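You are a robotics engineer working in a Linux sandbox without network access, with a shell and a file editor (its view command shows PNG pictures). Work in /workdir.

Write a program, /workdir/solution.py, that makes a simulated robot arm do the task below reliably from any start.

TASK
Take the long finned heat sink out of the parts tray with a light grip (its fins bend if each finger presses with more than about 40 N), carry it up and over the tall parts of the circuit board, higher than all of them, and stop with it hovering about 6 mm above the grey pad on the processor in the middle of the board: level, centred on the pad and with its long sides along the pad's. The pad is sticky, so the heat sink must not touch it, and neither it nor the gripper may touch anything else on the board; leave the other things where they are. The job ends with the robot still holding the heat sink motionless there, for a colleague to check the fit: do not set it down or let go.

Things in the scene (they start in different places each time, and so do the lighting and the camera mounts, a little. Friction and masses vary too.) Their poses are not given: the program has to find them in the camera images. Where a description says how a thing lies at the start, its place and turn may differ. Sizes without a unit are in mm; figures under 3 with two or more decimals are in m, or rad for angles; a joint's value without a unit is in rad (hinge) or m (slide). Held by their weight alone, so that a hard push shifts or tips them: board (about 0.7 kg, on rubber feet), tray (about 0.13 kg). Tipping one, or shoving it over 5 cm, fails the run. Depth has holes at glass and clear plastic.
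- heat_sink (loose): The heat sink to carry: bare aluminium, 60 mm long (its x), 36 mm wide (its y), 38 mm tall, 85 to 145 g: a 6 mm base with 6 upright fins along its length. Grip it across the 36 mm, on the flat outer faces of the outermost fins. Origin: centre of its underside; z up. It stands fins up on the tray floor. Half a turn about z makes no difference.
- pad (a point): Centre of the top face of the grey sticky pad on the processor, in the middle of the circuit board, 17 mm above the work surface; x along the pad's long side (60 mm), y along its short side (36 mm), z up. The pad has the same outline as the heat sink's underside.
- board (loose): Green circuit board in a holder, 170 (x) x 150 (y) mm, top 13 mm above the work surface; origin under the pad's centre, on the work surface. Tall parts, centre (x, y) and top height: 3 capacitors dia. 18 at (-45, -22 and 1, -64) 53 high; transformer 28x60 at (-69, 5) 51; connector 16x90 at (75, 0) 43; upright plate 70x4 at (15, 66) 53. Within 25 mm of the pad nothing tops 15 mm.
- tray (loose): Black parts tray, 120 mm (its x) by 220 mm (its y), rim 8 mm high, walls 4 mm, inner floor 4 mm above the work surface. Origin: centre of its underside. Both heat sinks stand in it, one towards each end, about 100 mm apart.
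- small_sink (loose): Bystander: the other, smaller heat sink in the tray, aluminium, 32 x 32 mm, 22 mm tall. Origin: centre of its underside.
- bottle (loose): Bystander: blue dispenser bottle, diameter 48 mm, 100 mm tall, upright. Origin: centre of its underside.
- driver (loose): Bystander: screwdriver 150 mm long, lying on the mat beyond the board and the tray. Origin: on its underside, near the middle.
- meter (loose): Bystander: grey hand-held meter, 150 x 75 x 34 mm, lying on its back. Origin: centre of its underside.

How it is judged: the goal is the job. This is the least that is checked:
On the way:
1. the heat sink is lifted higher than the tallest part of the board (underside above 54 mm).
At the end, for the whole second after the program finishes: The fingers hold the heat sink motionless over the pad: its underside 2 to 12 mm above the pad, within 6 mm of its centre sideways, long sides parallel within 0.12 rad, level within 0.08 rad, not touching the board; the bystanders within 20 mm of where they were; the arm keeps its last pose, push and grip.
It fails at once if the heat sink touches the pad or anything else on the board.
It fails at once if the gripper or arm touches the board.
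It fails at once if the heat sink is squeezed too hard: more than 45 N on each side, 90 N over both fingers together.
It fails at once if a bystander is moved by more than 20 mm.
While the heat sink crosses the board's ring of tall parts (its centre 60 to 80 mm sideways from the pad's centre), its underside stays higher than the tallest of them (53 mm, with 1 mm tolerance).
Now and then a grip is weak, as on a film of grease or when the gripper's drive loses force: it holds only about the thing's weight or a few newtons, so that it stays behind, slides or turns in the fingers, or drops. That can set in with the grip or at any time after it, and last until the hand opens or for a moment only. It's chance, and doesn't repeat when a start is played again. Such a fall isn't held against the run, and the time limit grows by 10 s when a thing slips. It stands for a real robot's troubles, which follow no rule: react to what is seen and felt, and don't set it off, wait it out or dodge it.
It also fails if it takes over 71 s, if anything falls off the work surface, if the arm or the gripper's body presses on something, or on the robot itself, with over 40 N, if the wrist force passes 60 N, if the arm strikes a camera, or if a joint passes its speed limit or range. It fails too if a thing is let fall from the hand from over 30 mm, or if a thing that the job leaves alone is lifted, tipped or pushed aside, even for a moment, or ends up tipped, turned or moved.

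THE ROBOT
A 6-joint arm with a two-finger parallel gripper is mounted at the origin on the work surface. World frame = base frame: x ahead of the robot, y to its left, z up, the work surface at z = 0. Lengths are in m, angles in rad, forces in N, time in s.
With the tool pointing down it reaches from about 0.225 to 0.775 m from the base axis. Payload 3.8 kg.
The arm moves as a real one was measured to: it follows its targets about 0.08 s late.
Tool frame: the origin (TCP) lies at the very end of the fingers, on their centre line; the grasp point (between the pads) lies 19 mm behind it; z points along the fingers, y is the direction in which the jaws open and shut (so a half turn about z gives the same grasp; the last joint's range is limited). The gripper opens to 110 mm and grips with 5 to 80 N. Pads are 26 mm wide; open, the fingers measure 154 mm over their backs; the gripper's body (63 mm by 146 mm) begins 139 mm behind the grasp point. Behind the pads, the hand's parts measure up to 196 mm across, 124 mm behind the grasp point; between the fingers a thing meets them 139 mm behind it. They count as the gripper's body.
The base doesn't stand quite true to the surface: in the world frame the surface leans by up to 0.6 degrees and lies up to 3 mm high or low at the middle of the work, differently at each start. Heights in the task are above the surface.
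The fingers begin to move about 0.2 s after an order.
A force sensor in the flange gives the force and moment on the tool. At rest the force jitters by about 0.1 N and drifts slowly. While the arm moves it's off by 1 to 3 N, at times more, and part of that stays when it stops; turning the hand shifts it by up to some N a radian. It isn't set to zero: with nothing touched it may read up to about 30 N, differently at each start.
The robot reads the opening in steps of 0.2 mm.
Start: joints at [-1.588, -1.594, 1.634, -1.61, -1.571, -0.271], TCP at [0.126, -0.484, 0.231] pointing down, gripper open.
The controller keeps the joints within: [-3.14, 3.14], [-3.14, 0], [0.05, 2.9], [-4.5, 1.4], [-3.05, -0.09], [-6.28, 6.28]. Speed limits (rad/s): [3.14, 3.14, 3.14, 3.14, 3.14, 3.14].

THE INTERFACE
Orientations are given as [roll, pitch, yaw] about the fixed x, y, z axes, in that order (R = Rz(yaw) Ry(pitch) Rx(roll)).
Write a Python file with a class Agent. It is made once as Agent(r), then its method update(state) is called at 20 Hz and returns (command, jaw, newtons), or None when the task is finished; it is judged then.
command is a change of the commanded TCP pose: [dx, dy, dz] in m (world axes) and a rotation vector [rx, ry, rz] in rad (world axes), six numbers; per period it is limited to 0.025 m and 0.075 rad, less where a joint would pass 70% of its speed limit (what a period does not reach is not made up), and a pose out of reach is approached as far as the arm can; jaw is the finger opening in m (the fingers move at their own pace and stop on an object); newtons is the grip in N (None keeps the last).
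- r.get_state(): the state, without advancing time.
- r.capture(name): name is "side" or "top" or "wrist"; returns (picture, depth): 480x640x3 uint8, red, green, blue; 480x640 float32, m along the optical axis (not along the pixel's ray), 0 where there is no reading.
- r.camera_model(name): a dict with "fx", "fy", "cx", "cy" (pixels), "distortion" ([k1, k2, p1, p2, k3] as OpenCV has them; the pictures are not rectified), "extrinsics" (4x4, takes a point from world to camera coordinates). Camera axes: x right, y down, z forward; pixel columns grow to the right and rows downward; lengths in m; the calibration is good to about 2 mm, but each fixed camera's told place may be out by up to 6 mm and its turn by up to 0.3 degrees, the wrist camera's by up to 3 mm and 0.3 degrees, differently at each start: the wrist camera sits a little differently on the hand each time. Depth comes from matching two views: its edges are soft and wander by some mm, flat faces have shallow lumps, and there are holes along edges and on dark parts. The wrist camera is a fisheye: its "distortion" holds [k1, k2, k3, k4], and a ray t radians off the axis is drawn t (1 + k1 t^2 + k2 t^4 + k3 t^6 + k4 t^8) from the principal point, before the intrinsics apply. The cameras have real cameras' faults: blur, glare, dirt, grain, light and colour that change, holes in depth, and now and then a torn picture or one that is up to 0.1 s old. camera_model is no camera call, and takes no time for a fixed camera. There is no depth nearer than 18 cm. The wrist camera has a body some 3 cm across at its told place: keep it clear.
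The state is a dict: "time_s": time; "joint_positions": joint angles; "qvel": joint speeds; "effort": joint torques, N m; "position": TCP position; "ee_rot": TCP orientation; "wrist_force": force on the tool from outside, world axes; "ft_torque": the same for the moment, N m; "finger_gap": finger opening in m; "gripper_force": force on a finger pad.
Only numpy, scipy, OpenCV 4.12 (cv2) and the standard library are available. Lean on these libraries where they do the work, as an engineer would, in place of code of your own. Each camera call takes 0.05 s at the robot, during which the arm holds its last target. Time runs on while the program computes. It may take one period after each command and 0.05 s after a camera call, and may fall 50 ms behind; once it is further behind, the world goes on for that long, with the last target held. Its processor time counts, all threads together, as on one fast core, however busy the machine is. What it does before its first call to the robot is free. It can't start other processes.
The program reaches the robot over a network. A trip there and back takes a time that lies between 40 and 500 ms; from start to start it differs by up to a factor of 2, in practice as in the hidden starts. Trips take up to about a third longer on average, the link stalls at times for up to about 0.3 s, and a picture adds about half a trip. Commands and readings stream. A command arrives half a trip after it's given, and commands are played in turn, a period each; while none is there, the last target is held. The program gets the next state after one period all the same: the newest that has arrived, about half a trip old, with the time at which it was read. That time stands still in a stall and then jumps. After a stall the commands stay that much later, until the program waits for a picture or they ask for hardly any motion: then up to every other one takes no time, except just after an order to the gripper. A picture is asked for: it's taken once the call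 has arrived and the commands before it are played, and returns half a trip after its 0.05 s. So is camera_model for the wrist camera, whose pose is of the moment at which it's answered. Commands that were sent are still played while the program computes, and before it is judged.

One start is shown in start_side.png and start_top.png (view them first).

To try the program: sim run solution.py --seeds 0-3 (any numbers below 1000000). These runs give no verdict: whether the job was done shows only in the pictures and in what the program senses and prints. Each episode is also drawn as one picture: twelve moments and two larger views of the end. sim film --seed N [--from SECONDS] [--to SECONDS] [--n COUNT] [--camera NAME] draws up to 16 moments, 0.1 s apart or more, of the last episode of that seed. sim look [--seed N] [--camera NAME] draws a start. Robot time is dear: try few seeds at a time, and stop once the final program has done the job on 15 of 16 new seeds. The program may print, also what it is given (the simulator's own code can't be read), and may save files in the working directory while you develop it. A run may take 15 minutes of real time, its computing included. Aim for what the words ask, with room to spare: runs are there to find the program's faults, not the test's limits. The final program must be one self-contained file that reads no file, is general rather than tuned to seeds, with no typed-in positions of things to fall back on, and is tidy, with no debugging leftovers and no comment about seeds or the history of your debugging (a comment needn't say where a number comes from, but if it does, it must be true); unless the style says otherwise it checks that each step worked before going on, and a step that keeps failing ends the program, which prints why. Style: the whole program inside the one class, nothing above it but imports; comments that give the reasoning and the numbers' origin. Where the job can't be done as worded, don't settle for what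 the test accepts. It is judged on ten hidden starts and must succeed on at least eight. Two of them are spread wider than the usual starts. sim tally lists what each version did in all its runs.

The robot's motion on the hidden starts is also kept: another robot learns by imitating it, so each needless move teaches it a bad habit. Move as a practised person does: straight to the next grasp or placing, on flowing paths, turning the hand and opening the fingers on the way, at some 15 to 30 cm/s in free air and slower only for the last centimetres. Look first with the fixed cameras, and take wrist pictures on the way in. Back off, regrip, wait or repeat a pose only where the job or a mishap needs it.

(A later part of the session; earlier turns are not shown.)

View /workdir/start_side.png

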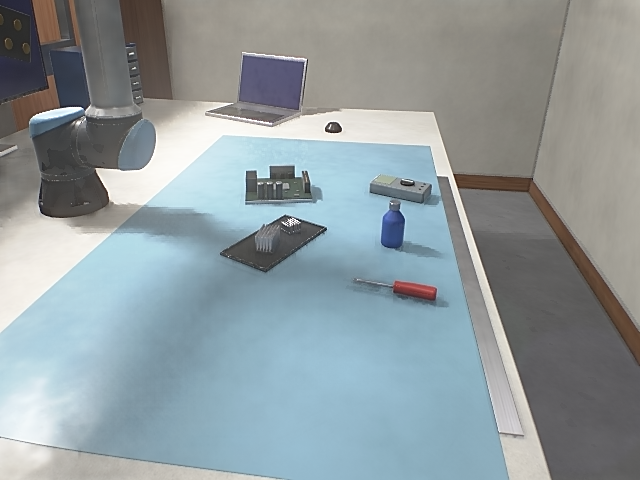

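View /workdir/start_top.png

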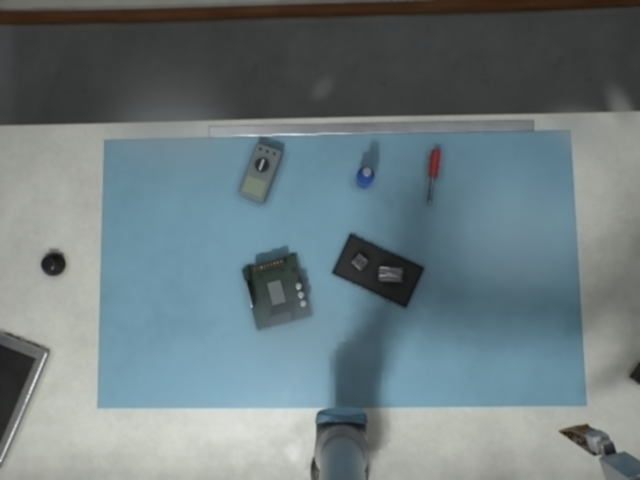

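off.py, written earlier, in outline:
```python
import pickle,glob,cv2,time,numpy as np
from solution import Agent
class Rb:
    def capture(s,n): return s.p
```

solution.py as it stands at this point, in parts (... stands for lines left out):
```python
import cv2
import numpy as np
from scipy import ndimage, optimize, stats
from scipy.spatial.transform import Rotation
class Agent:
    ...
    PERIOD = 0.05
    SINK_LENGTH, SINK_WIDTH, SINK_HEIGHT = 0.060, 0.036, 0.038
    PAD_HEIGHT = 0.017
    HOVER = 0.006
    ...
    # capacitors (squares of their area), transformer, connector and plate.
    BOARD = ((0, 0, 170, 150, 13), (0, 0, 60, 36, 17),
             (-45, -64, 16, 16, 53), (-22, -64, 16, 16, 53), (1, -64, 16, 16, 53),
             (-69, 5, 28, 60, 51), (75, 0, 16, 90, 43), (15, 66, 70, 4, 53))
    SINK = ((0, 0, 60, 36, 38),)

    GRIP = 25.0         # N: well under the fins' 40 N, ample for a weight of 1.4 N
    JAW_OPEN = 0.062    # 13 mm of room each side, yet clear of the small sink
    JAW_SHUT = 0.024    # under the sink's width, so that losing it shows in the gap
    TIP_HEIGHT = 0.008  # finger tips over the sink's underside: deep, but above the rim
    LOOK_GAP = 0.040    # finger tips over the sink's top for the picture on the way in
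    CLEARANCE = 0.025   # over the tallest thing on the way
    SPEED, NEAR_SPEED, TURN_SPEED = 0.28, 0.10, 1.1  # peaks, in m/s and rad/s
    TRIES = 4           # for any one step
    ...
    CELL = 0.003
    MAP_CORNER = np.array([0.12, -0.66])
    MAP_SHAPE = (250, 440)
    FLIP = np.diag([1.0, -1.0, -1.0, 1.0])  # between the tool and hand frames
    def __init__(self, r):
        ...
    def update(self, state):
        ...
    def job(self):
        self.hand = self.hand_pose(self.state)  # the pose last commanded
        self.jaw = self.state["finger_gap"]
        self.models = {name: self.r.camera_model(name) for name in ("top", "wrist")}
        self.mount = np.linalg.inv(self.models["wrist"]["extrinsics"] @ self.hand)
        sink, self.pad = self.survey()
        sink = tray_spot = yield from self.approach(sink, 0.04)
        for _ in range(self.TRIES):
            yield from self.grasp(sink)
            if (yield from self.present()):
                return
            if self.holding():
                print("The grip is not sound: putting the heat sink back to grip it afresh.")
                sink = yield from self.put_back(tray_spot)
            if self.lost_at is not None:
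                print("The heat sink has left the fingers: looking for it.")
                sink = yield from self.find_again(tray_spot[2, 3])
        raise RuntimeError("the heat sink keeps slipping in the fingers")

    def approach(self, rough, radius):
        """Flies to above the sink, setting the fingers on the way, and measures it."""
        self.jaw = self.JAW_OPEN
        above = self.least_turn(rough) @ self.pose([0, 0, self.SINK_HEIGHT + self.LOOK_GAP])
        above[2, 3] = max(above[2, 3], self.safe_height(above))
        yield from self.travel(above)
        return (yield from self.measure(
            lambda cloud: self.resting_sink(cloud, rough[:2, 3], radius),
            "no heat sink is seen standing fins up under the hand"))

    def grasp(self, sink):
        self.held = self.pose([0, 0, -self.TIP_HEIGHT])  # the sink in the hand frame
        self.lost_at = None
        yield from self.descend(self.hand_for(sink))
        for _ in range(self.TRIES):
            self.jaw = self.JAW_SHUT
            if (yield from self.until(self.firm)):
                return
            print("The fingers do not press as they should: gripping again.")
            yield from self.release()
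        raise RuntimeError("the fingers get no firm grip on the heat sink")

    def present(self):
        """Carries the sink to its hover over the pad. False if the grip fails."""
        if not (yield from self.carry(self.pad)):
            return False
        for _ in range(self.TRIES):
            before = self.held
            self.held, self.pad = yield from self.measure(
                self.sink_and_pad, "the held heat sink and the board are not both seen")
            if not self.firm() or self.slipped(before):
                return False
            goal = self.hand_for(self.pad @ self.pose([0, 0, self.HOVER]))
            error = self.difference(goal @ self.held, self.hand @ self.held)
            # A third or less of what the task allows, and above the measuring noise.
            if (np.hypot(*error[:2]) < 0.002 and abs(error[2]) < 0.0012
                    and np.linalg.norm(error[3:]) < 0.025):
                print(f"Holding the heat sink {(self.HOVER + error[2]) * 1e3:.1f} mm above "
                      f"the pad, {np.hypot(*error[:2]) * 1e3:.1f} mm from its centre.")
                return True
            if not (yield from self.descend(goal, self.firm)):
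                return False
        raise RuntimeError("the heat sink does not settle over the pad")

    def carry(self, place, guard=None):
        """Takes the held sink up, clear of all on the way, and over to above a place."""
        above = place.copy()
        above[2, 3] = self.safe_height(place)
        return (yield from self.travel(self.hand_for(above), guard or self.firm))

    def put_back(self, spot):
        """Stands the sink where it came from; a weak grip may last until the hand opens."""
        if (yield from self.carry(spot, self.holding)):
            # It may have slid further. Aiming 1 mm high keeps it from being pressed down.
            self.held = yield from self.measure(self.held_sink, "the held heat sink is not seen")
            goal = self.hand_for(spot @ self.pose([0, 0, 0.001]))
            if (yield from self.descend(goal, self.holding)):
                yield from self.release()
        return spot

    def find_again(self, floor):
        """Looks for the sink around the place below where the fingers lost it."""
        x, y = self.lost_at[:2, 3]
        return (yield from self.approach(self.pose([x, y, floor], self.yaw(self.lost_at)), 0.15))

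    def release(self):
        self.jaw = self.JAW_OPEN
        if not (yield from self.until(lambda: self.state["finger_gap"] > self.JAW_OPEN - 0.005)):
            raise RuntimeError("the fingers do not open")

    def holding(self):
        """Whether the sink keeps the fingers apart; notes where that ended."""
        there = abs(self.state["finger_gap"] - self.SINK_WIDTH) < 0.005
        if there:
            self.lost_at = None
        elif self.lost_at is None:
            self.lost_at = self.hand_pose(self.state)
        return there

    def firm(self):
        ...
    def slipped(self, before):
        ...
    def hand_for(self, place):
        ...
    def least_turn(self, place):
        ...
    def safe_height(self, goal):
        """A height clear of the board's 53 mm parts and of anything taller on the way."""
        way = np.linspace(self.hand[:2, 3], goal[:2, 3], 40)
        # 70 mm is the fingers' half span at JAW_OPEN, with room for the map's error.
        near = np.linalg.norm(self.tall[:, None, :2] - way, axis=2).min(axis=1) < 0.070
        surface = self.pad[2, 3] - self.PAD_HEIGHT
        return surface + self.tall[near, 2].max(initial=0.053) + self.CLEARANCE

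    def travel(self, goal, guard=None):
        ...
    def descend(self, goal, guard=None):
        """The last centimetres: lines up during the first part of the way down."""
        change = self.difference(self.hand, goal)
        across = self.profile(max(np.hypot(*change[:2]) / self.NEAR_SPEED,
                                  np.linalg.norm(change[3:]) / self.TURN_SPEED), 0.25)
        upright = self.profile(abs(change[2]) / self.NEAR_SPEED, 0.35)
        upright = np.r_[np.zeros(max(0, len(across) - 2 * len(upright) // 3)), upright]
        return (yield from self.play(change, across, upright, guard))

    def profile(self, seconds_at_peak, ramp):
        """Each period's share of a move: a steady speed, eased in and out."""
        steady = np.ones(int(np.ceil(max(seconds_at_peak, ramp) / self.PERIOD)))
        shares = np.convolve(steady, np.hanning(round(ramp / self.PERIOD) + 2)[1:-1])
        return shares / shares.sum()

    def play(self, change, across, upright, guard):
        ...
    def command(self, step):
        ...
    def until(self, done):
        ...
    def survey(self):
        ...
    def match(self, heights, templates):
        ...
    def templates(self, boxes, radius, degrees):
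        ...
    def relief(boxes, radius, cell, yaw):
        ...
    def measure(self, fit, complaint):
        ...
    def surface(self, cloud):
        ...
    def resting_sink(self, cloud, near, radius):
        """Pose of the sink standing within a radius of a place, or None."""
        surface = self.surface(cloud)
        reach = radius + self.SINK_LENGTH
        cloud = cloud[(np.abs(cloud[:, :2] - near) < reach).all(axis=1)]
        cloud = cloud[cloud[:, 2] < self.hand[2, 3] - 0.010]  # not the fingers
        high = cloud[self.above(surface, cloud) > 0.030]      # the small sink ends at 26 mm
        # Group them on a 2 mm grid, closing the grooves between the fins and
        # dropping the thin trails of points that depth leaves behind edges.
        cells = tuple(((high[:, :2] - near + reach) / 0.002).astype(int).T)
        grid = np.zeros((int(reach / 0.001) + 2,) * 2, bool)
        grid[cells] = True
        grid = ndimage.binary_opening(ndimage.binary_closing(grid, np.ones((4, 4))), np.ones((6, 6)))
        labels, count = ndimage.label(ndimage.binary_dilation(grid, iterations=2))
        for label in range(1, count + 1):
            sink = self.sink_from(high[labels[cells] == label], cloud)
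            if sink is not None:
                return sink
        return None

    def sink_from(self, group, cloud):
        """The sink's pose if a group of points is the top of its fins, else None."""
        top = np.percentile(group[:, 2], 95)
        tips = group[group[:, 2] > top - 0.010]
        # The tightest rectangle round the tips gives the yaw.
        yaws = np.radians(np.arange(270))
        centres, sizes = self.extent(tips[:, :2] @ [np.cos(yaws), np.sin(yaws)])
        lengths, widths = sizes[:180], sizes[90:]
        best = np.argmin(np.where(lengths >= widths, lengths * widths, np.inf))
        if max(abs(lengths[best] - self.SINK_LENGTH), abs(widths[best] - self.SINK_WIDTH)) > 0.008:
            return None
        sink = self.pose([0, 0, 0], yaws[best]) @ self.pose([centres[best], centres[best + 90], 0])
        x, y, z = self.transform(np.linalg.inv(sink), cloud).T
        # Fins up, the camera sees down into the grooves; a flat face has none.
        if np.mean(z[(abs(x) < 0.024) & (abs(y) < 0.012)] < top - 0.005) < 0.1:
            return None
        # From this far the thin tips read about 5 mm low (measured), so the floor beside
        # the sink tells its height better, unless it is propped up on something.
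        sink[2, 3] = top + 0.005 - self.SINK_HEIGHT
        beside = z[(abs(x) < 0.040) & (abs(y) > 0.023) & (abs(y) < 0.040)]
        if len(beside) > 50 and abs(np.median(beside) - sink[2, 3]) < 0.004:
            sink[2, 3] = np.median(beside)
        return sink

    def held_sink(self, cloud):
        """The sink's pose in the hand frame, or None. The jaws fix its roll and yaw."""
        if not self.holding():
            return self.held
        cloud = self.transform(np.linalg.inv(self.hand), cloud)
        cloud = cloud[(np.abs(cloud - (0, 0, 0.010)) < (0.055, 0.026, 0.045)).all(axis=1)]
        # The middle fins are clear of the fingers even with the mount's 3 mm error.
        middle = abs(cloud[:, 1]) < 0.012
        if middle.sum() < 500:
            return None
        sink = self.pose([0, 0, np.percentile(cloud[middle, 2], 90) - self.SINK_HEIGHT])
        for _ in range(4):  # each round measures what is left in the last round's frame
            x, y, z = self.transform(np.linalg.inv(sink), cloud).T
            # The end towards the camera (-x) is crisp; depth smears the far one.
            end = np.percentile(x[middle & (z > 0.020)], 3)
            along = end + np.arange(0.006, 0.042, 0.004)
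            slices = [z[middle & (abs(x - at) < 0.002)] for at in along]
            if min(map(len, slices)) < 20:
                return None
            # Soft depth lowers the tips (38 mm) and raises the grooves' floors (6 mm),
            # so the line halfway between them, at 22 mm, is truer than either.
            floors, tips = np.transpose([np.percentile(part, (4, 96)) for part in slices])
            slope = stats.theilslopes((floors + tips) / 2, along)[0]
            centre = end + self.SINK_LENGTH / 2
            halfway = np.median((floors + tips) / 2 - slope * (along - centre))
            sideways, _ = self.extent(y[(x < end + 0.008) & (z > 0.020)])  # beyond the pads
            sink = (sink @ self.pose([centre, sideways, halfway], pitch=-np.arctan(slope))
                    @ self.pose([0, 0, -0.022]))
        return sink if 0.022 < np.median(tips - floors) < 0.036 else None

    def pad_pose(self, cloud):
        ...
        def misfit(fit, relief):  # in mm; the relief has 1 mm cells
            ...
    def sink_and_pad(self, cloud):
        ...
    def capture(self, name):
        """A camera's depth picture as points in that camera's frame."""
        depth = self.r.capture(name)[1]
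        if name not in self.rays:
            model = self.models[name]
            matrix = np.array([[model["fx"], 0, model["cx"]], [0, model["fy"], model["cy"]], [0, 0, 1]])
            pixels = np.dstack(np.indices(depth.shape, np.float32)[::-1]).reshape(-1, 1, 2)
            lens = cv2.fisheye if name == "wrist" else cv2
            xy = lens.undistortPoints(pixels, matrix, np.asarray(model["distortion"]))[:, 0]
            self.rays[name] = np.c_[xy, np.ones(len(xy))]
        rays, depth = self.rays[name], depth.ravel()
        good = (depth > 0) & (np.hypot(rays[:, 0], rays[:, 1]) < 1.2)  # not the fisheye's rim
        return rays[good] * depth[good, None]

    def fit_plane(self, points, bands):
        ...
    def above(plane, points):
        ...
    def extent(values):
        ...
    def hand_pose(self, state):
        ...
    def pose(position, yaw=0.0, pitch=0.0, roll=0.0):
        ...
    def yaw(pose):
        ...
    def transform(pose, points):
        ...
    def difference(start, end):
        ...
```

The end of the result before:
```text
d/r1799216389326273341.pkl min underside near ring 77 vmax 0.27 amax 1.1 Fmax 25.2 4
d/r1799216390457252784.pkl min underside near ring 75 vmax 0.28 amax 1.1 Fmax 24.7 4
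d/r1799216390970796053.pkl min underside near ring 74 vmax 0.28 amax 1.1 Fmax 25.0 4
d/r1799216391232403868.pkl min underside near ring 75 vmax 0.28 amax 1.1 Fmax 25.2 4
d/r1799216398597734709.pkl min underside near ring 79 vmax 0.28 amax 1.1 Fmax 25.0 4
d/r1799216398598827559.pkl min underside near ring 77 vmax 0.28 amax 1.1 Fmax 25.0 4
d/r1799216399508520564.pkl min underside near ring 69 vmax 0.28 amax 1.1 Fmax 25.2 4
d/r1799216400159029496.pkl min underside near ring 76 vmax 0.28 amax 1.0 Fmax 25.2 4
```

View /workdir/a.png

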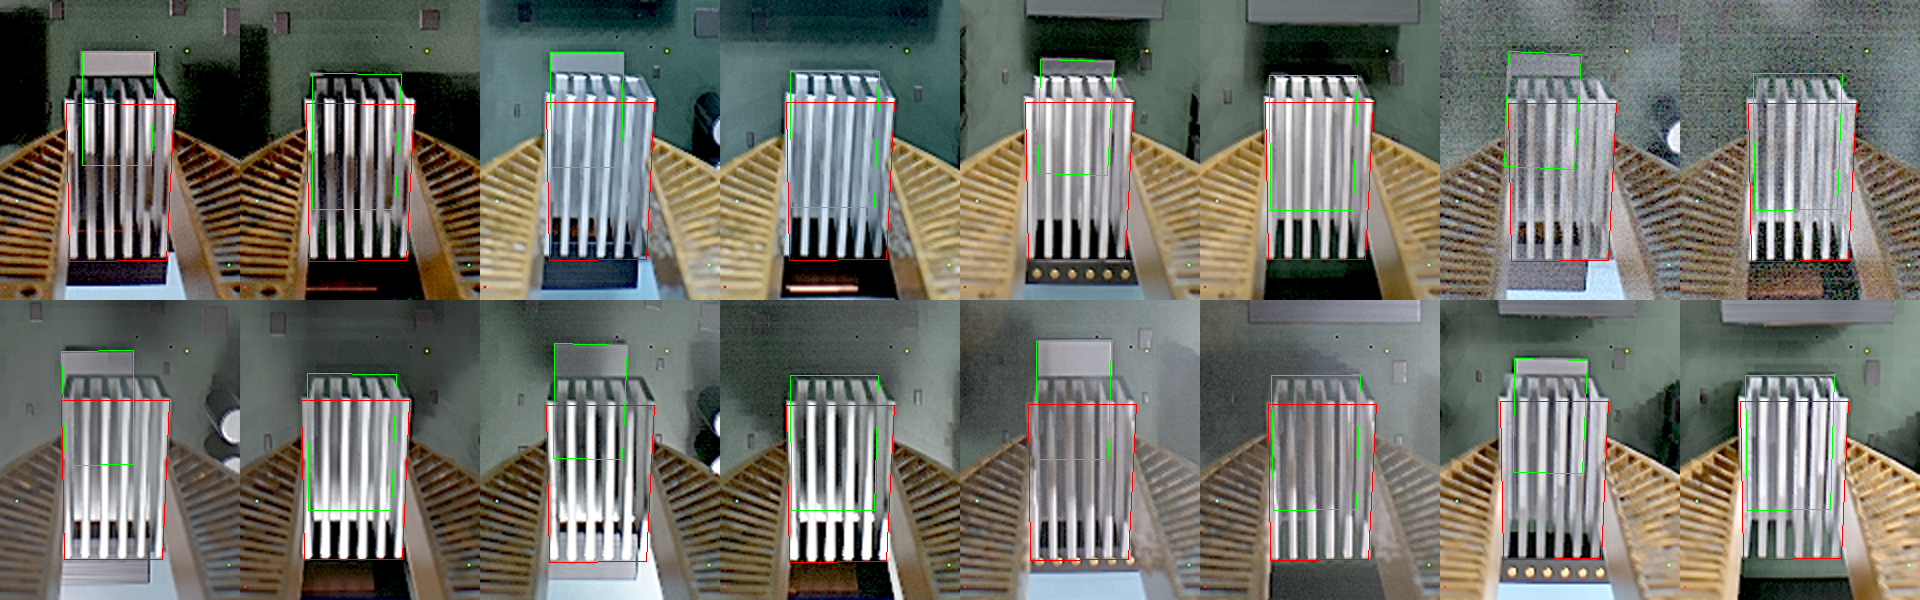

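```bash
cd /workdir; cat > ed.py <<'E'
s=open('solution.py').read()
def rep(a,b):
    global s
    assert s.count(a)==1,a
    s=s.replace(a,b)
rep("JAW_OPEN = 0.062    # 13 mm","JAW_OPEN = 0.056    # 10 mm")
rep("len(across) - 2 * len(upright) // 3","len(across) - len(upright) // 2")
rep("lines up during the first part of the way down","is lined up by halfway down")
rep('''        return sink if 0.022 < np.median(tips - floors) < 0.036 else None
''','''        if not 0.022 < np.median(tips - floors) < 0.036:  # the grooves are 32 mm deep
            return None
        return sink if abs(sink[0, 2]) > 0.03 else self.pose(sink[:3, 3])  # less tilt is noise
''')
rep("# A third or less of what the task allows, and above the measuring noise.","# Under half of what the task allows, and above the measuring noise.")
rep("np.hypot(*error[:2]) < 0.002 and abs(error[2]) < 0.0012","np.hypot(*error[:2]) < 0.0025 and abs(error[2]) < 0.0012")
rep("np.linalg.norm(error[3:]) < 0.025","np.linalg.norm(error[3:]) < 0.035")
rep("self.carry(self.pad))","self.carry(self.pad, self.firm))")
rep("def carry(self, place, guard=None):","def carry(self, place, guard):")
rep("guard or self.firm","guard")
a=s.index("    def put_back(");b=s.index("    def release(")
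s=s[:a]+'''    def put_back(self, spot):
        """Stands the sink on a spot and lets go: a weak grip may last until the hand opens."""
        if (yield from self.carry(spot, self.holding)):
            # It may have slid further. Aiming 1 mm high keeps it from being pressed down.
            self.held = yield from self.measure(self.held_sink, "the held heat sink is not seen")
            goal = self.hand_for(spot @ self.pose([0, 0, 0.001]))
            if (yield from self.descend(goal, self.holding)):
                yield from self.release()

    def find_again(self, floor):
        """Looks for the sink around the place below where the fingers lost it."""
        below = self.pose([*self.lost_at[:2, 3], floor], self.yaw(self.lost_at))
        try:
            return (yield from self.approach(below, 0.15))
        except RuntimeError:  # the fingers hide the side away from the camera
            return (yield from self.approach(below @ self.pose([0.09, 0, 0]), 0.20))

'''+s[b:]
rep('''            if self.holding():
                print("The grip is not sound: putting the heat sink back to grip it afresh.")
                sink = yield from self.put_back(tray_spot)
''','''            if (self.hand @ self.held)[2, 3] < sink[2, 3] + 0.002:
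                print("The grip gave way before the lift: gripping again.")
                yield from self.release()
            elif self.holding():
                print("The grip is not sound: putting the heat sink back to grip it afresh.")
                sink = tray_spot
                yield from self.put_back(sink)
''')
rep('''            sink[2, 3] = np.median(beside)
        return sink
''','''            sink[2, 3] = np.median(beside)
        # After a fall it may stand so near something that a finger would land on that.
        under_fingers = (abs(x) < 0.014) & (abs(y) > 0.025) & (abs(y) < self.JAW_OPEN / 2 + 0.006)
        if np.sum(z[under_fingers] > sink[2, 3] + self.TIP_HEIGHT + 0.004) > 60:
            return None
        return sink
''')
rep('"no heat sink is seen standing fins up under the hand"','"no heat sink is seen standing fins up with room for the fingers"')
open('solution.py','w').write(s)
E
python3 ed.py
cat > inj.py <<'E'

Log=Agent
class Agent(Log):
    n=0;k=None
    def update(s,st):
        if MODE=='force' and s.k is not None and s.n<8: st=dict(st,gripper_force=2.0)
        o=super().update(st)
        if o is None: return o
        if s.k is None and st['gripper_force']>10:
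            if not hasattr(s,'p0'): s.p0=s.hand[:3,3].copy()
            d=s.hand[:3,3]-s.p0
            if (d[2]>0.0 if MODE=='stay' else d[2]>.001 if MODE=='slide' else np.hypot(*d[:2])>.15): s.k=1
        if s.k:
            s.n+=1
            if s.n<={'stay':14,'drop':6,'slide':3,'force':0}[MODE]: return o[0],.038,o[2]
        return o
E
i=4; for m in stay slide drop force; do (cat solution.py tail.py inj.py; echo "MODE='$m'") > t_$m.py; echo == $m; sim run t_$m.py --seeds $i; i=$((i+1)); [ $i = 6 ] && i=7; done
```

```text
== stay
seed 4: ran (18.97 s, 0.26 s of it while the program computed)
  peaks (forces smoothed over 0.04 s; joint_speed as a share of its limit): {'wrist_N': 3.88, 'joint_speed': 0.25}
  printed:
      match 0.08 [ 567. -228.] 0.07
      match 0.14 [651. 195.] 1.61
      t 5.24 rest [ 651.   197.     5.7    0.     0.  1623.2]
      t 6.84 gap/force (34.6, 25) [651.  197.   13.7]
      t 7.44 gap/force (36.8, 0) [650.7 197.   21.9]
      t 7.50 gap/force (37.7, 0) [650.8 197.   28.4]
      t 7.54 gap/force (37.8, 0) [650.8 197.   34.1]
      t 7.60 gap/force (38.0, 0) [650.9 196.9  43. ]
    The grip is not sound: putting the heat sink back to grip it afresh.
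      t 8.10 gap/force (37.5, 0) [647.7 179.9  85.2]
      t 8.15 gap/force (29.4, 0) [647.7 180.1  85.2]
      t 8.18 gap/force (26.7, 0) [647.7 180.3  85.1]
      t 8.24 gap/force (24.8, 0) [647.8 180.9  85.2]
      t 8.30 gap/force (24.3, 0) [648.  181.8  85.2]
    The heat sink has left the fingers: looking for it.
      t 10.03 rest None
      t 10.66 rest None
      t 11.28 rest [ 652.1  198.8    5.8    0.     0.  1605.7]
      t 12.88 gap/force (34.6, 25) [652.1 198.8  13.8]
      t 16.00 held [-0.6 -0.2 -8.7  0.   0.   0. ]
          pad [ 570.8 -225.7   20.     0.     0.    46.2] hand z 86.0
      t 17.53 held [-0.9 -0.8 -8.9  0.   0.   0. ]
          pad [ 571.  -226.1   20.     0.     0.    45.5] hand z 34.7
    Holding the heat sink 5.8 mm above the pad, 0.4 mm from its centre.
    d/r1799216510889592806.pkl
seed 4 drawn, picture: /workdir/pics/film_19_4.png
1 run
== slide
seed 5: ran (14.82 s, 0.33 s of it while the program computed)
  peaks (forces smoothed over 0.04 s; joint_speed as a share of its limit): {'wrist_N': 1.94, 'joint_speed': 0.18}
  printed:
      match 0.07 [450.  69.] 0.28
      match 0.11 [ 474. -237.] 0.0
      t 3.56 rest [ 477.5 -237.4    1.4    0.     0.   157.1]
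      t 5.16 gap/force (34.6, 25) [ 477.5 -237.4    9.4]
      t 5.81 gap/force (37.0, 0) [ 477.2 -237.2   24.9]
      t 5.86 gap/force (37.7, 0) [ 477.3 -237.3   32.2]
      t 5.91 gap/force (37.3, 0) [ 477.4 -237.3   40.3]
      t 5.94 gap/force (31.6, 0) [ 477.4 -237.3   45.9]
    The heat sink has left the fingers: looking for it.
      t 7.63 rest [ 478.2 -238.9    1.4    0.     0.   174.5]
      t 9.19 gap/force (34.7, 24) [ 478.2 -238.9    9.4]
      t 9.23 gap/force (34.6, 25) [ 478.2 -238.9    9.4]
      t 11.84 held [ 1.1  0.6 -7.8  0.   0.   0. ]
          pad [450.1  65.8  17.1   0.    0.  283.8] hand z 85.7
      t 13.31 held [ 1.   0.7 -8.   0.   0.   0. ]
          pad [450.4  66.   17.    0.    0.  275.8] hand z 31.0
    Holding the heat sink 6.0 mm above the pad, 0.4 mm from its centre.
    d/r1799216519946514296.pkl
seed 5 drawn, picture: /workdir/pics/film_20_5.png
1 run
== drop
seed 7: ran (16.66 s, 0.36 s of it while the program computed)
  peaks (forces smoothed over 0.04 s; joint_speed as a share of its limit): {'wrist_N': 3.66, 'joint_speed': 0.3}
  printed:
      match 0.08 [396. 255.] 0.21
      match 0.13 [ 594. -264.] 0.0
      t 3.71 rest [ 586.8 -258.3    4.9    0.     0.  2984.5]
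      t 5.25 gap/force (34.4, 25) [ 586.8 -258.3   12.9]
      t 6.85 gap/force (35.1, 13) [526.5 -95.9  87.6]
      t 6.91 gap/force (37.2, 0) [521.  -81.   87.6]
      t 6.97 gap/force (37.7, 0) [515.5 -66.   87.7]
      t 7.01 gap/force (37.8, 0) [511.5 -55.3  87.7]
      t 7.07 gap/force (38.0, 0) [506.  -40.4  87.7]
    The grip is not sound: putting the heat sink back to grip it afresh.
      t 7.16 gap/force (36.5, 0) [497.2 -16.8  87.7]
      t 7.20 gap/force (29.4, 0) [493.3  -6.4  87.7]
      t 7.26 gap/force (25.6, 0) [488.7   6.1  87.7]
      t 7.32 gap/force (24.4, 0) [485.2  15.4  87.7]
      t 7.36 gap/force (24.3, 0) [483.5  19.9  87.7]
    The heat sink has left the fingers: looking for it.
      t 9.00 rest [498.5 -58.5   2.7   0.    0.  453.8]
      t 10.81 gap/force (39.0, 2) [498.5 -58.5  10.7]
      t 10.85 gap/force (34.4, 25) [498.5 -58.4  10.7]
      t 13.70 held [ 1.8 -1.5 -9.   0.   0.   0. ]
          pad [394.1 256.9  21.2   0.    0.  219.9] hand z 87.5
      t 15.19 held [ 1.4 -1.3 -9.3  0.   0.   0. ]
          pad [394.7 257.4  21.3   0.    0.  213.3] hand z 36.3
    Holding the heat sink 5.7 mm above the pad, 0.8 mm from its centre.
    d/r1799216530734967183.pkl
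seed 7 drawn, picture: /workdir/pics/film_21_7.png
1 run
== force
seed 8: ran (25.85 s, 0.38 s of it while the program computed)
  peaks (forces smoothed over 0.04 s; joint_speed as a share of its limit): {'wrist_N': 3.87, 'joint_speed': 0.31}
  printed:
      match 0.11 [ 639. -228.] 0.84
      match 0.16 [576. 153.] 0.0
      t 5.30 rest [569.7 155.3   5.3   0.    0.   87.3]
      t 6.99 gap/force (39.0, 0) [569.7 155.3  13.3]
      t 7.03 gap/force (34.4, 25) [569.7 155.3  13.3]
      t 8.28 gap/force (34.4, 2) [576.9 116.8  89.2]
    The grip is not sound: putting the heat sink back to grip it afresh.
      t 8.64 gap/force (34.4, 25) [593.6  23.5  89.6]
      t 10.42 held [ 0.1 -1.8 -8.5  0.   0.   0. ]
      t 13.63 gap/force (39.0, 0) [569.8 155.3  13.4]
      t 13.68 gap/force (34.4, 25) [569.8 155.3  13.4]
      t 14.24 gap/force (34.7, 18) [569.6 155.3  14.7]
      t 14.28 gap/force (35.3, 11) [569.5 155.3  16. ]
      t 14.33 gap/force (34.4, 25) [569.4 155.3  19.8]
    The grip is not sound: putting the heat sink back to grip it afresh.
      t 16.27 held [  0.9  -2.  -10.6   0.  -43.4   0. ]
      t 19.53 gap/force (34.4, 25) [569.8 155.3  13.4]
      t 19.73 gap/force (34.6, 24) [569.8 155.3  13.4]
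      t 19.77 gap/force (34.6, 23) [569.8 155.3  13.4]
      t 22.66 held [ 0.5 -1.5 -8.5  0.   0.   0. ]
          pad [ 633.3 -224.2   18.9    0.     0.   859.8] hand z 89.6
      t 24.32 held [ 0.  -1.2 -8.6  0.   0.   0. ]
          pad [ 633.6 -223.9   18.9    0.     0.   858.5] hand z 33.3
    Holding the heat sink 5.9 mm above the pad, 0.2 mm from its centre.
    d/r1799216550355711313.pkl
seed 8 drawn, picture: /workdir/pics/film_22_8.png
1 run
```

```bash
cd /workdir; cat > dbg.py <<'E'
import pickle,glob,numpy as np,sys
from off import Rb
src=open('solution.py').read()
src=src.replace("        if max(abs(lengths[best]","        print('  grp',len(group),'size %.1f %.1f yaw %d'%(lengths[best]*1e3,widths[best]*1e3,best),end='')\n        if max(abs(lengths[best]")
src=src.replace("        if np.sum(z[under_f","        print(' groove %.2f'%np.mean(z[(abs(x) < 0.024) & (abs(y) < 0.012)] < top - 0.005),'under',np.sum(z[under_fingers] > sink[2, 3] + self.TIP_HEIGHT + 0.004),under_fingers.sum(),'topbias %.1f'%((np.median(beside)+.038-top)*1e3),end='')\n        if np.sum(z[under_f")
exec(src);r=Rb();a=Agent(r)
for f in sorted(glob.glob('d/r*.pkl'))[-int(sys.argv[1]):]:
    D=pickle.load(open(f,'rb'));a.models=D['models'];a.mount=D['mount']
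    for n,im,d,st in D['pics']:
        if n=='wrist' and st['finger_gap']>.05:
            r.p=(im,d);a.hand=a.hand_pose(st);c=a.transform(a.hand@a.mount,a.capture('wrist'))
            print(f[-10:],end='');print(' ',a.resting_sink(c,a.hand[:2,3],.04) is not None)
E
python3 dbg.py 12
```

View /workdir/pics/film_21_7.png

```text
273341.pkl  grp 820 size 59.8 37.1 yaw 8 groove 0.72 under 9 338 topbias 4.4  True
252784.pkl  grp 1063 size 59.7 37.6 yaw 173 groove 0.64 under 23 409 topbias 2.9  True
796053.pkl  grp 918 size 59.1 36.9 yaw 93 groove 0.71 under 11 399 topbias 3.5  True
403868.pkl  grp 1038 size 59.9 37.0 yaw 178 groove 0.66 under 13 452 topbias 3.2  True
734709.pkl  grp 821 size 60.0 37.8 yaw 5 groove 0.72 under 14 406 topbias 4.4  True
827559.pkl  grp 841 size 59.4 36.3 yaw 4 groove 0.71 under 3 411 topbias 4.2  True
520564.pkl  grp 971 size 60.9 37.4 yaw 94 groove 0.71 under 22 425 topbias 2.7  True
029496.pkl  grp 913 size 60.4 37.0 yaw 96 groove 0.69 under 19 408 topbias 3.5  True
592806.pkl  grp 918 size 59.1 36.9 yaw 93 groove 0.71 under 30 419 topbias 3.6  True
592806.pkl  grp 831 size 61.4 46.6 yaw 97  False
592806.pkl  grp 820 size 59.5 47.1 yaw 89  False
592806.pkl  grp 791 size 60.6 37.4 yaw 92 groove 0.71 under 11 311 topbias 4.8  True
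514296.pkl  grp 843 size 59.9 37.3 yaw 9 groove 0.70 under 13 375 topbias 4.5  True
514296.pkl  grp 922 size 59.3 37.1 yaw 10 groove 0.66 under 21 423 topbias 3.7  True
967183.pkl  grp 1087 size 61.1 37.5 yaw 171 groove 0.64 under 15 399 topbias 3.0  True
967183.pkl  grp 612 size 56.9 36.2 yaw 26 groove 0.68 under 5 405 topbias 2.2  True
711313.pkl  grp 817 size 59.6 37.8 yaw 5 groove 0.71 under 22 391 topbias 4.3  True
```

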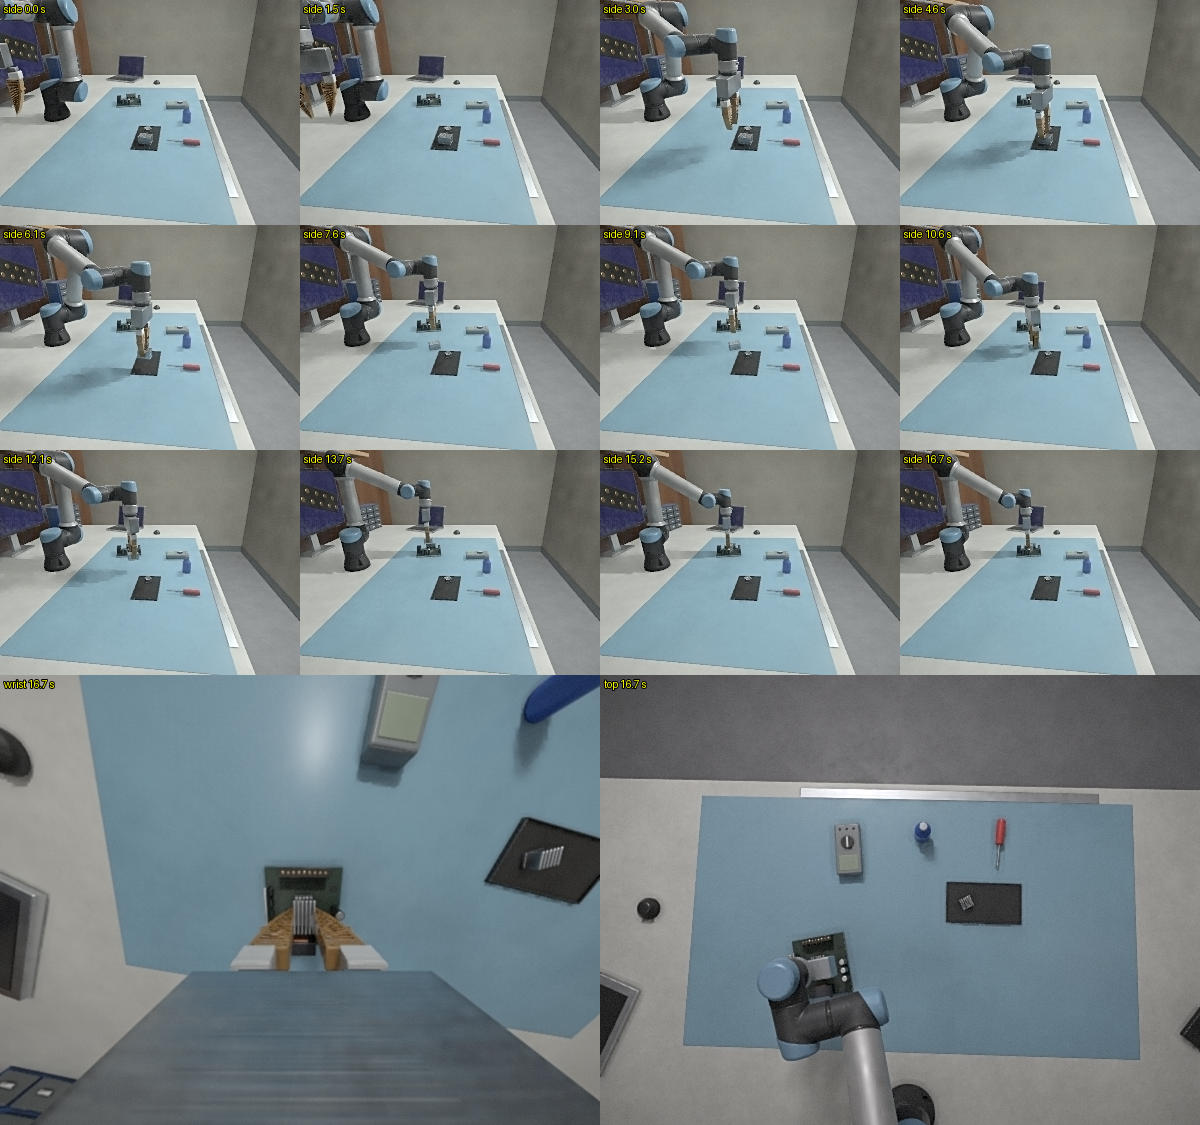

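```bash
cd /workdir; cat > ed.py <<'E'
s=open('solution.py').read()
def rep(a,b):
    global s
    assert s.count(a)==1,a
    s=s.replace(a,b)
rep("    JAW_OPEN = 0.056 ","    JAW_LOOK = 0.076    # the wrist camera sees the whole sink between the fingers\n    JAW_OPEN = 0.056 ")
rep('''measures it."""
        self.jaw = self.JAW_OPEN''','''measures it."""
        self.jaw = self.JAW_LOOK''')
rep('''        self.lost_at = None
        yield from self.descend(''','''        self.lost_at = None
        self.jaw = self.JAW_OPEN
        yield from self.descend(''')
rep("# 70 mm is the fingers' half span at JAW_OPEN, with room for the map's error.","# The fingers reach 60 mm to each side at JAW_LOOK; the rest is for the map's error.")
rep("min(axis=1) < 0.070","min(axis=1) < 0.075")
rep('''        rays, depth = self.rays[name], depth.ravel()
        good = (depth > 0) & (np.hypot(rays[:, 0], rays[:, 1]) < 1.2)  # not the fisheye's rim
        return rays[good] * depth[good, None]
''','''        rays = self.rays[name]
        points = rays * depth[..., None]
        good = (depth > 0) & (np.hypot(rays[..., 0], rays[..., 1]) < 1.2)  # not the fisheye's rim
        if name == "wrist" and self.jaw == self.JAW_LOOK:
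            # The empty fingers' soft edges trail false points all the way down to the
            # tray. Drop the fingers (partly too near for a reading) with a margin.
            fingers = (depth > 0) & (points @ self.mount[2, :3] + self.mount[2, 3] > -0.010)
            too_near = cv2.morphologyEx(np.uint8(depth == 0), cv2.MORPH_OPEN, np.ones((21, 21)))
            good &= cv2.dilate(fingers | too_near, np.ones((7, 7))) == 0
        return points[good]
''')
rep('''[:, 0]
            self.rays[name] = np.c_[xy, np.ones(len(xy))]''','''
            self.rays[name] = np.dstack([xy.reshape(*depth.shape, 2), np.ones_like(depth)])''')
rep('''        cloud = cloud[cloud[:, 2] < self.hand[2, 3] - 0.010]  # not the fingers
''','')
rep("> 0.030]      # the small","> 0.030]  # the small")
rep("about 5 mm low","about 4 mm low");rep("top + 0.005 - self","top + 0.004 - self")
rep("(abs(y) > 0.025) & (abs(y) < self.JAW_OPEN / 2 + 0.006)","(abs(abs(y) - self.JAW_OPEN / 2 - 0.004) < 0.004)")
rep('''        steady = np.ones(''','''        # A short move never reaches the peak speed, but speeds up no harder.
        ramp = np.clip(np.sqrt(seconds_at_peak * ramp), self.PERIOD, ramp)
        steady = np.ones(''')
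open('solution.py','w').write(s)
E
python3 ed.py; sed -i 's/a=Agent(r)$/a=Agent(r);a.jaw=a.JAW_LOOK/' dbg.py; python3 dbg.py 12; cat solution.py tail.py > dev.py; sim run dev.py --seeds 100-107 | grep -v -e drawn -e pkl
```

```text
273341.pkl  grp 823 size 59.8 37.1 yaw 8 groove 0.72 under 0 303 topbias 4.3  True
252784.pkl  grp 1064 size 59.7 37.6 yaw 173 groove 0.64 under 0 311 topbias 2.9  True
796053.pkl  grp 919 size 59.1 36.9 yaw 93 groove 0.71 under 0 349 topbias 3.5  True
403868.pkl  grp 1039 size 59.9 37.0 yaw 178 groove 0.66 under 0 391 topbias 3.1  True
734709.pkl  grp 822 size 60.0 37.8 yaw 5 groove 0.72 under 0 349 topbias 4.3  True
827559.pkl  grp 841 size 59.4 36.3 yaw 4 groove 0.71 under 0 366 topbias 4.1  True
520564.pkl  grp 960 size 61.0 36.5 yaw 96 groove 0.70 under 0 354 topbias 2.9  True
029496.pkl  grp 913 size 60.4 37.0 yaw 96 groove 0.69 under 0 372 topbias 3.4  True
592806.pkl  grp 920 size 59.1 36.9 yaw 93 groove 0.71 under 1 352 topbias 3.5  True
592806.pkl  grp 799 size 60.9 37.5 yaw 91 groove 0.71 under 0 169 topbias 4.6  True
592806.pkl  grp 783 size 59.6 37.1 yaw 89 groove 0.71 under 0 228 topbias 4.5  True
592806.pkl  grp 791 size 60.6 37.4 yaw 92 groove 0.71 under 0 201 topbias 4.7  True
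514296.pkl  grp 845 size 59.9 37.3 yaw 9 groove 0.70 under 0 351 topbias 4.5  True
514296.pkl  grp 922 size 59.3 37.1 yaw 10 groove 0.66 under 0 365 topbias 3.6  True
967183.pkl  grp 1079 size 60.7 37.3 yaw 170 groove 0.63 under 0 325 topbias 3.0  True
967183.pkl  grp 555 size 55.6 36.0 yaw 27 groove 0.61 under 0 374 topbias 3.5  True
711313.pkl  grp 816 size 59.6 37.8 yaw 5 groove 0.71 under 2 332 topbias 4.2  True
seed 100: ran (11.97 s, 0.31 s of it while the program computed)
  peaks (forces smoothed over 0.04 s; joint_speed as a share of its limit): {'wrist_N': 2.48, 'joint_speed': 0.48}
  printed:
      match 0.08 [ 459. -159.] 0.0
      match 0.15 [648.   3.] 2.16
      t 4.46 rest [ 641.6   15.8    5.2    0.     0.  2094.4]
      t 6.07 gap/force (34.4, 25) [641.6  15.8  13.2]
      t 8.42 held [  2.   -0.3  -8.1   0.  -36.8   0. ]
          pad [ 457.9 -145.6   19.4    0.     0.     0.6] hand z 84.3
      t 9.81 held [ 1.8 -0.4 -8.2  0.   0.   0. ]
          pad [ 458.4 -145.8   19.     0.     0.    -3.4] hand z 33.6
      t 10.56 held [  1.6   0.   -8.3   0.  -33.2   0. ]
          pad [ 458.  -146.1   19.2    0.     0.    -3.6] hand z 33.3
    Holding the heat sink 5.7 mm above the pad, 0.6 mm from its centre.
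seed 101: ran (11.68 s, 0.42 s of it while the program computed)
  peaks (forces smoothed over 0.04 s; joint_speed as a share of its limit): {'wrist_N': 2.87, 'joint_speed': 0.19}
  printed:
      match 0.09 [615. 231.] 0.63
      match 0.17 [ 549. -102.] 2.72
      t 4.26 rest [ 542.4 -105.2    3.5    0.     0.  2652.9]
      t 5.90 gap/force (34.4, 25) [ 542.4 -105.2   11.5]
      t 8.66 held [ 0.3 -1.1 -8.2  0.   0.   0. ]
          pad [608.7 229.4  16.3   0.    0.  637. ] hand z 81.6
      t 10.20 held [ 1.1 -0.5 -8.1  0.   0.   0. ]
          pad [609.2 230.1  16.4   0.    0.  630.5] hand z 30.5
    Holding the heat sink 6.0 mm above the pad, 1.8 mm from its centre.
seed 102: ran (13.01 s, 0.38 s of it while the program computed)
  peaks (forces smoothed over 0.04 s; joint_speed as a share of its limit): {'wrist_N': 3.46, 'joint_speed': 0.28}
  printed:
      match 0.08 [ 585. -207.] 0.35
      match 0.26 [537. 105.] 1.4
      t 5.12 rest [ 528.5   99.1   -0.6    0.     0.  1396.3]
      t 6.92 gap/force (36.6, 0) [528.5  99.1   7.4]
      t 6.97 gap/force (34.7, 25) [528.5  99.1   7.4]
      t 9.72 held [ 0.9 -0.1 -7.8  0.   0.   0. ]
          pad [ 580.2 -210.1   11.     0.     0.   299.7] hand z 82.5
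      t 11.45 held [-0.2  1.2 -7.8  0.   0.   0. ]
          pad [ 580.7 -210.8   11.5    0.     0.   294.5] hand z 24.9
    Holding the heat sink 5.6 mm above the pad, 2.4 mm from its centre.
seed 103: ran (13.15 s, 0.53 s of it while the program computed)
  peaks (forces smoothed over 0.04 s; joint_speed as a share of its limit): {'wrist_N': 2.3, 'joint_speed': 0.3}
  printed:
      match 0.40 [606.  99.] 0.98
      match 0.17 [ 534. -273.] 0.0
      match 0.33 [606.  99.] 0.98
      match 0.13 [ 534. -270.] 0.0
      t 5.00 rest [ 529.7 -283.4    1.1    0.     0.  2827.4]
      t 6.74 gap/force (36.6, 0) [ 529.7 -283.4    9.1]
      t 6.79 gap/force (34.6, 25) [ 529.7 -283.4    9.1]
      t 9.90 held [ 0.8  0.8 -7.8  0.   0.   0. ]
          pad [605.7  78.5  15.1   0.    0.  939.1] hand z 86.0
      t 11.60 held [ 1.4  0.6 -7.8  0.   0.   0. ]
          pad [606.   78.9  15.2   0.    0.  938.9] hand z 28.9
    Holding the heat sink 5.9 mm above the pad, 1.2 mm from its centre.
seed 104: ran (13.23 s, 0.33 s of it while the program computed)
  peaks (forces smoothed over 0.04 s; joint_speed as a share of its limit): {'wrist_N': 2.82, 'joint_speed': 0.33}
  printed:
      match 0.12 [ 648. -237.] 0.14
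      match 0.21 [567. 129.] 0.91
      t 5.24 rest [577.8 126.5   5.6   0.    0.  715.6]
      t 6.99 gap/force (39.0, 0) [577.8 126.5  13.6]
      t 7.04 gap/force (34.4, 25) [577.8 126.5  13.6]
      t 10.03 held [ 0.2 -1.  -8.3  0.   0.   0. ]
          pad [ 656.1 -241.4   16.9    0.     0.   101.9] hand z 81.4
      t 11.68 held [-0.6 -0.7 -8.8  0.   0.   0. ]
          pad [ 656.6 -242.1   17.     0.     0.    94.3] hand z 31.2
    Holding the heat sink 5.5 mm above the pad, 1.5 mm from its centre.
seed 105: ran (15.24 s, 0.26 s of it while the program computed)
  peaks (forces smoothed over 0.04 s; joint_speed as a share of its limit): {'wrist_N': 4.35, 'joint_speed': 0.31}
  printed:
      match 0.06 [516. -87.] 0.49
      match 0.21 [513. 219.] 1.33
      t 4.91 rest [ 504.1  207.4    9.5    0.     0.  1378.8]
      t 6.46 gap/force (39.0, 2) [504.1 207.4  17.5]
      t 6.50 gap/force (34.4, 25) [504.1 207.4  17.6]
      t 6.71 gap/force (35.4, 9) [504.1 207.4  17.6]
      t 6.76 gap/force (35.6, 7) [504.1 207.4  17.6]
    The grip is not sound: putting the heat sink back to grip it afresh.
      t 6.93 gap/force (35.4, 7) [503.9 207.4  18.8]
      t 7.05 gap/force (35.3, 7) [503.8 207.3  28.1]
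      t 7.09 gap/force (34.9, 7) [504.  207.4  33.2]
      t 7.16 gap/force (33.9, 7) [504.2 207.4  40.1]
      t 7.20 gap/force (32.5, 7) [504.3 207.5  43.1]
      t 7.25 gap/force (27.2, 0) [504.4 207.5  45.2]
      t 7.31 gap/force (24.9, 0) [504.2 207.4  46.8]
      t 7.35 gap/force (24.4, 0) [504.  207.4  48.6]
      t 7.41 gap/force (24.1, 0) [503.9 207.4  53.4]
    The heat sink has left the fingers: looking for it.
      t 8.12 rest [ 506.3  207.1    9.5    0.     0.  1413.7]
      t 9.76 gap/force (34.4, 25) [506.3 207.1  17.5]
      t 12.40 held [-0.4  2.3 -8.6  0.   0.   0. ]
          pad [509.2 -90.7  23.    0.    0.  538.1] hand z 86.1
      t 13.81 held [-0.1  2.1 -8.7  0.   0.   0. ]
          pad [509.2 -90.7  22.8   0.    0.  535.1] hand z 37.6
    Holding the heat sink 6.1 mm above the pad, 0.4 mm from its centre.
seed 106: ran (4.63 s, 0.94 s of it while the program computed)
  peaks (forces smoothed over 0.04 s; joint_speed as a share of its limit): {'wrist_N': 0.03, 'joint_speed': 0.0}
  printed:
      match 0.41 [669.  81.] 0.56
      match 0.25 [531. -30.] 2.79
      match 0.40 [669.  81.] 0.56
      match 0.26 [531. -30.] 2.79
      match 0.38 [666.  81.] 0.56
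      match 0.26 [531. -30.] 2.79
      match 0.41 [666.  81.] 0.56
      match 0.25 [531. -30.] 2.79
    Giving up: the top camera does not show both the board and the heat sink.
seed 107: ran (12.91 s, 0.25 s of it while the program computed)
  peaks (forces smoothed over 0.04 s; joint_speed as a share of its limit): {'wrist_N': 2.62, 'joint_speed': 0.35}
  printed:
      match 0.10 [ 534. -243.] 0.77
      match 0.20 [513. 132.] 0.91
      t 5.03 rest [514.  137.7   4.1   0.    0.  820.3]
      t 6.73 gap/force (34.6, 25) [514.  137.7  12.1]
      t 9.76 held [ 1.5  0.9 -8.   0.   0.   0. ]
          pad [ 534.  -234.4   18.5    0.     0.   797.8] hand z 88.2
      t 11.43 held [-0.6  1.5 -8.4  0.   0.   0. ]
          pad [ 534.2 -234.4   18.4    0.     0.   795.8] hand z 32.5
    Holding the heat sink 5.8 mm above the pad, 2.3 mm from its centre.
8 run
```

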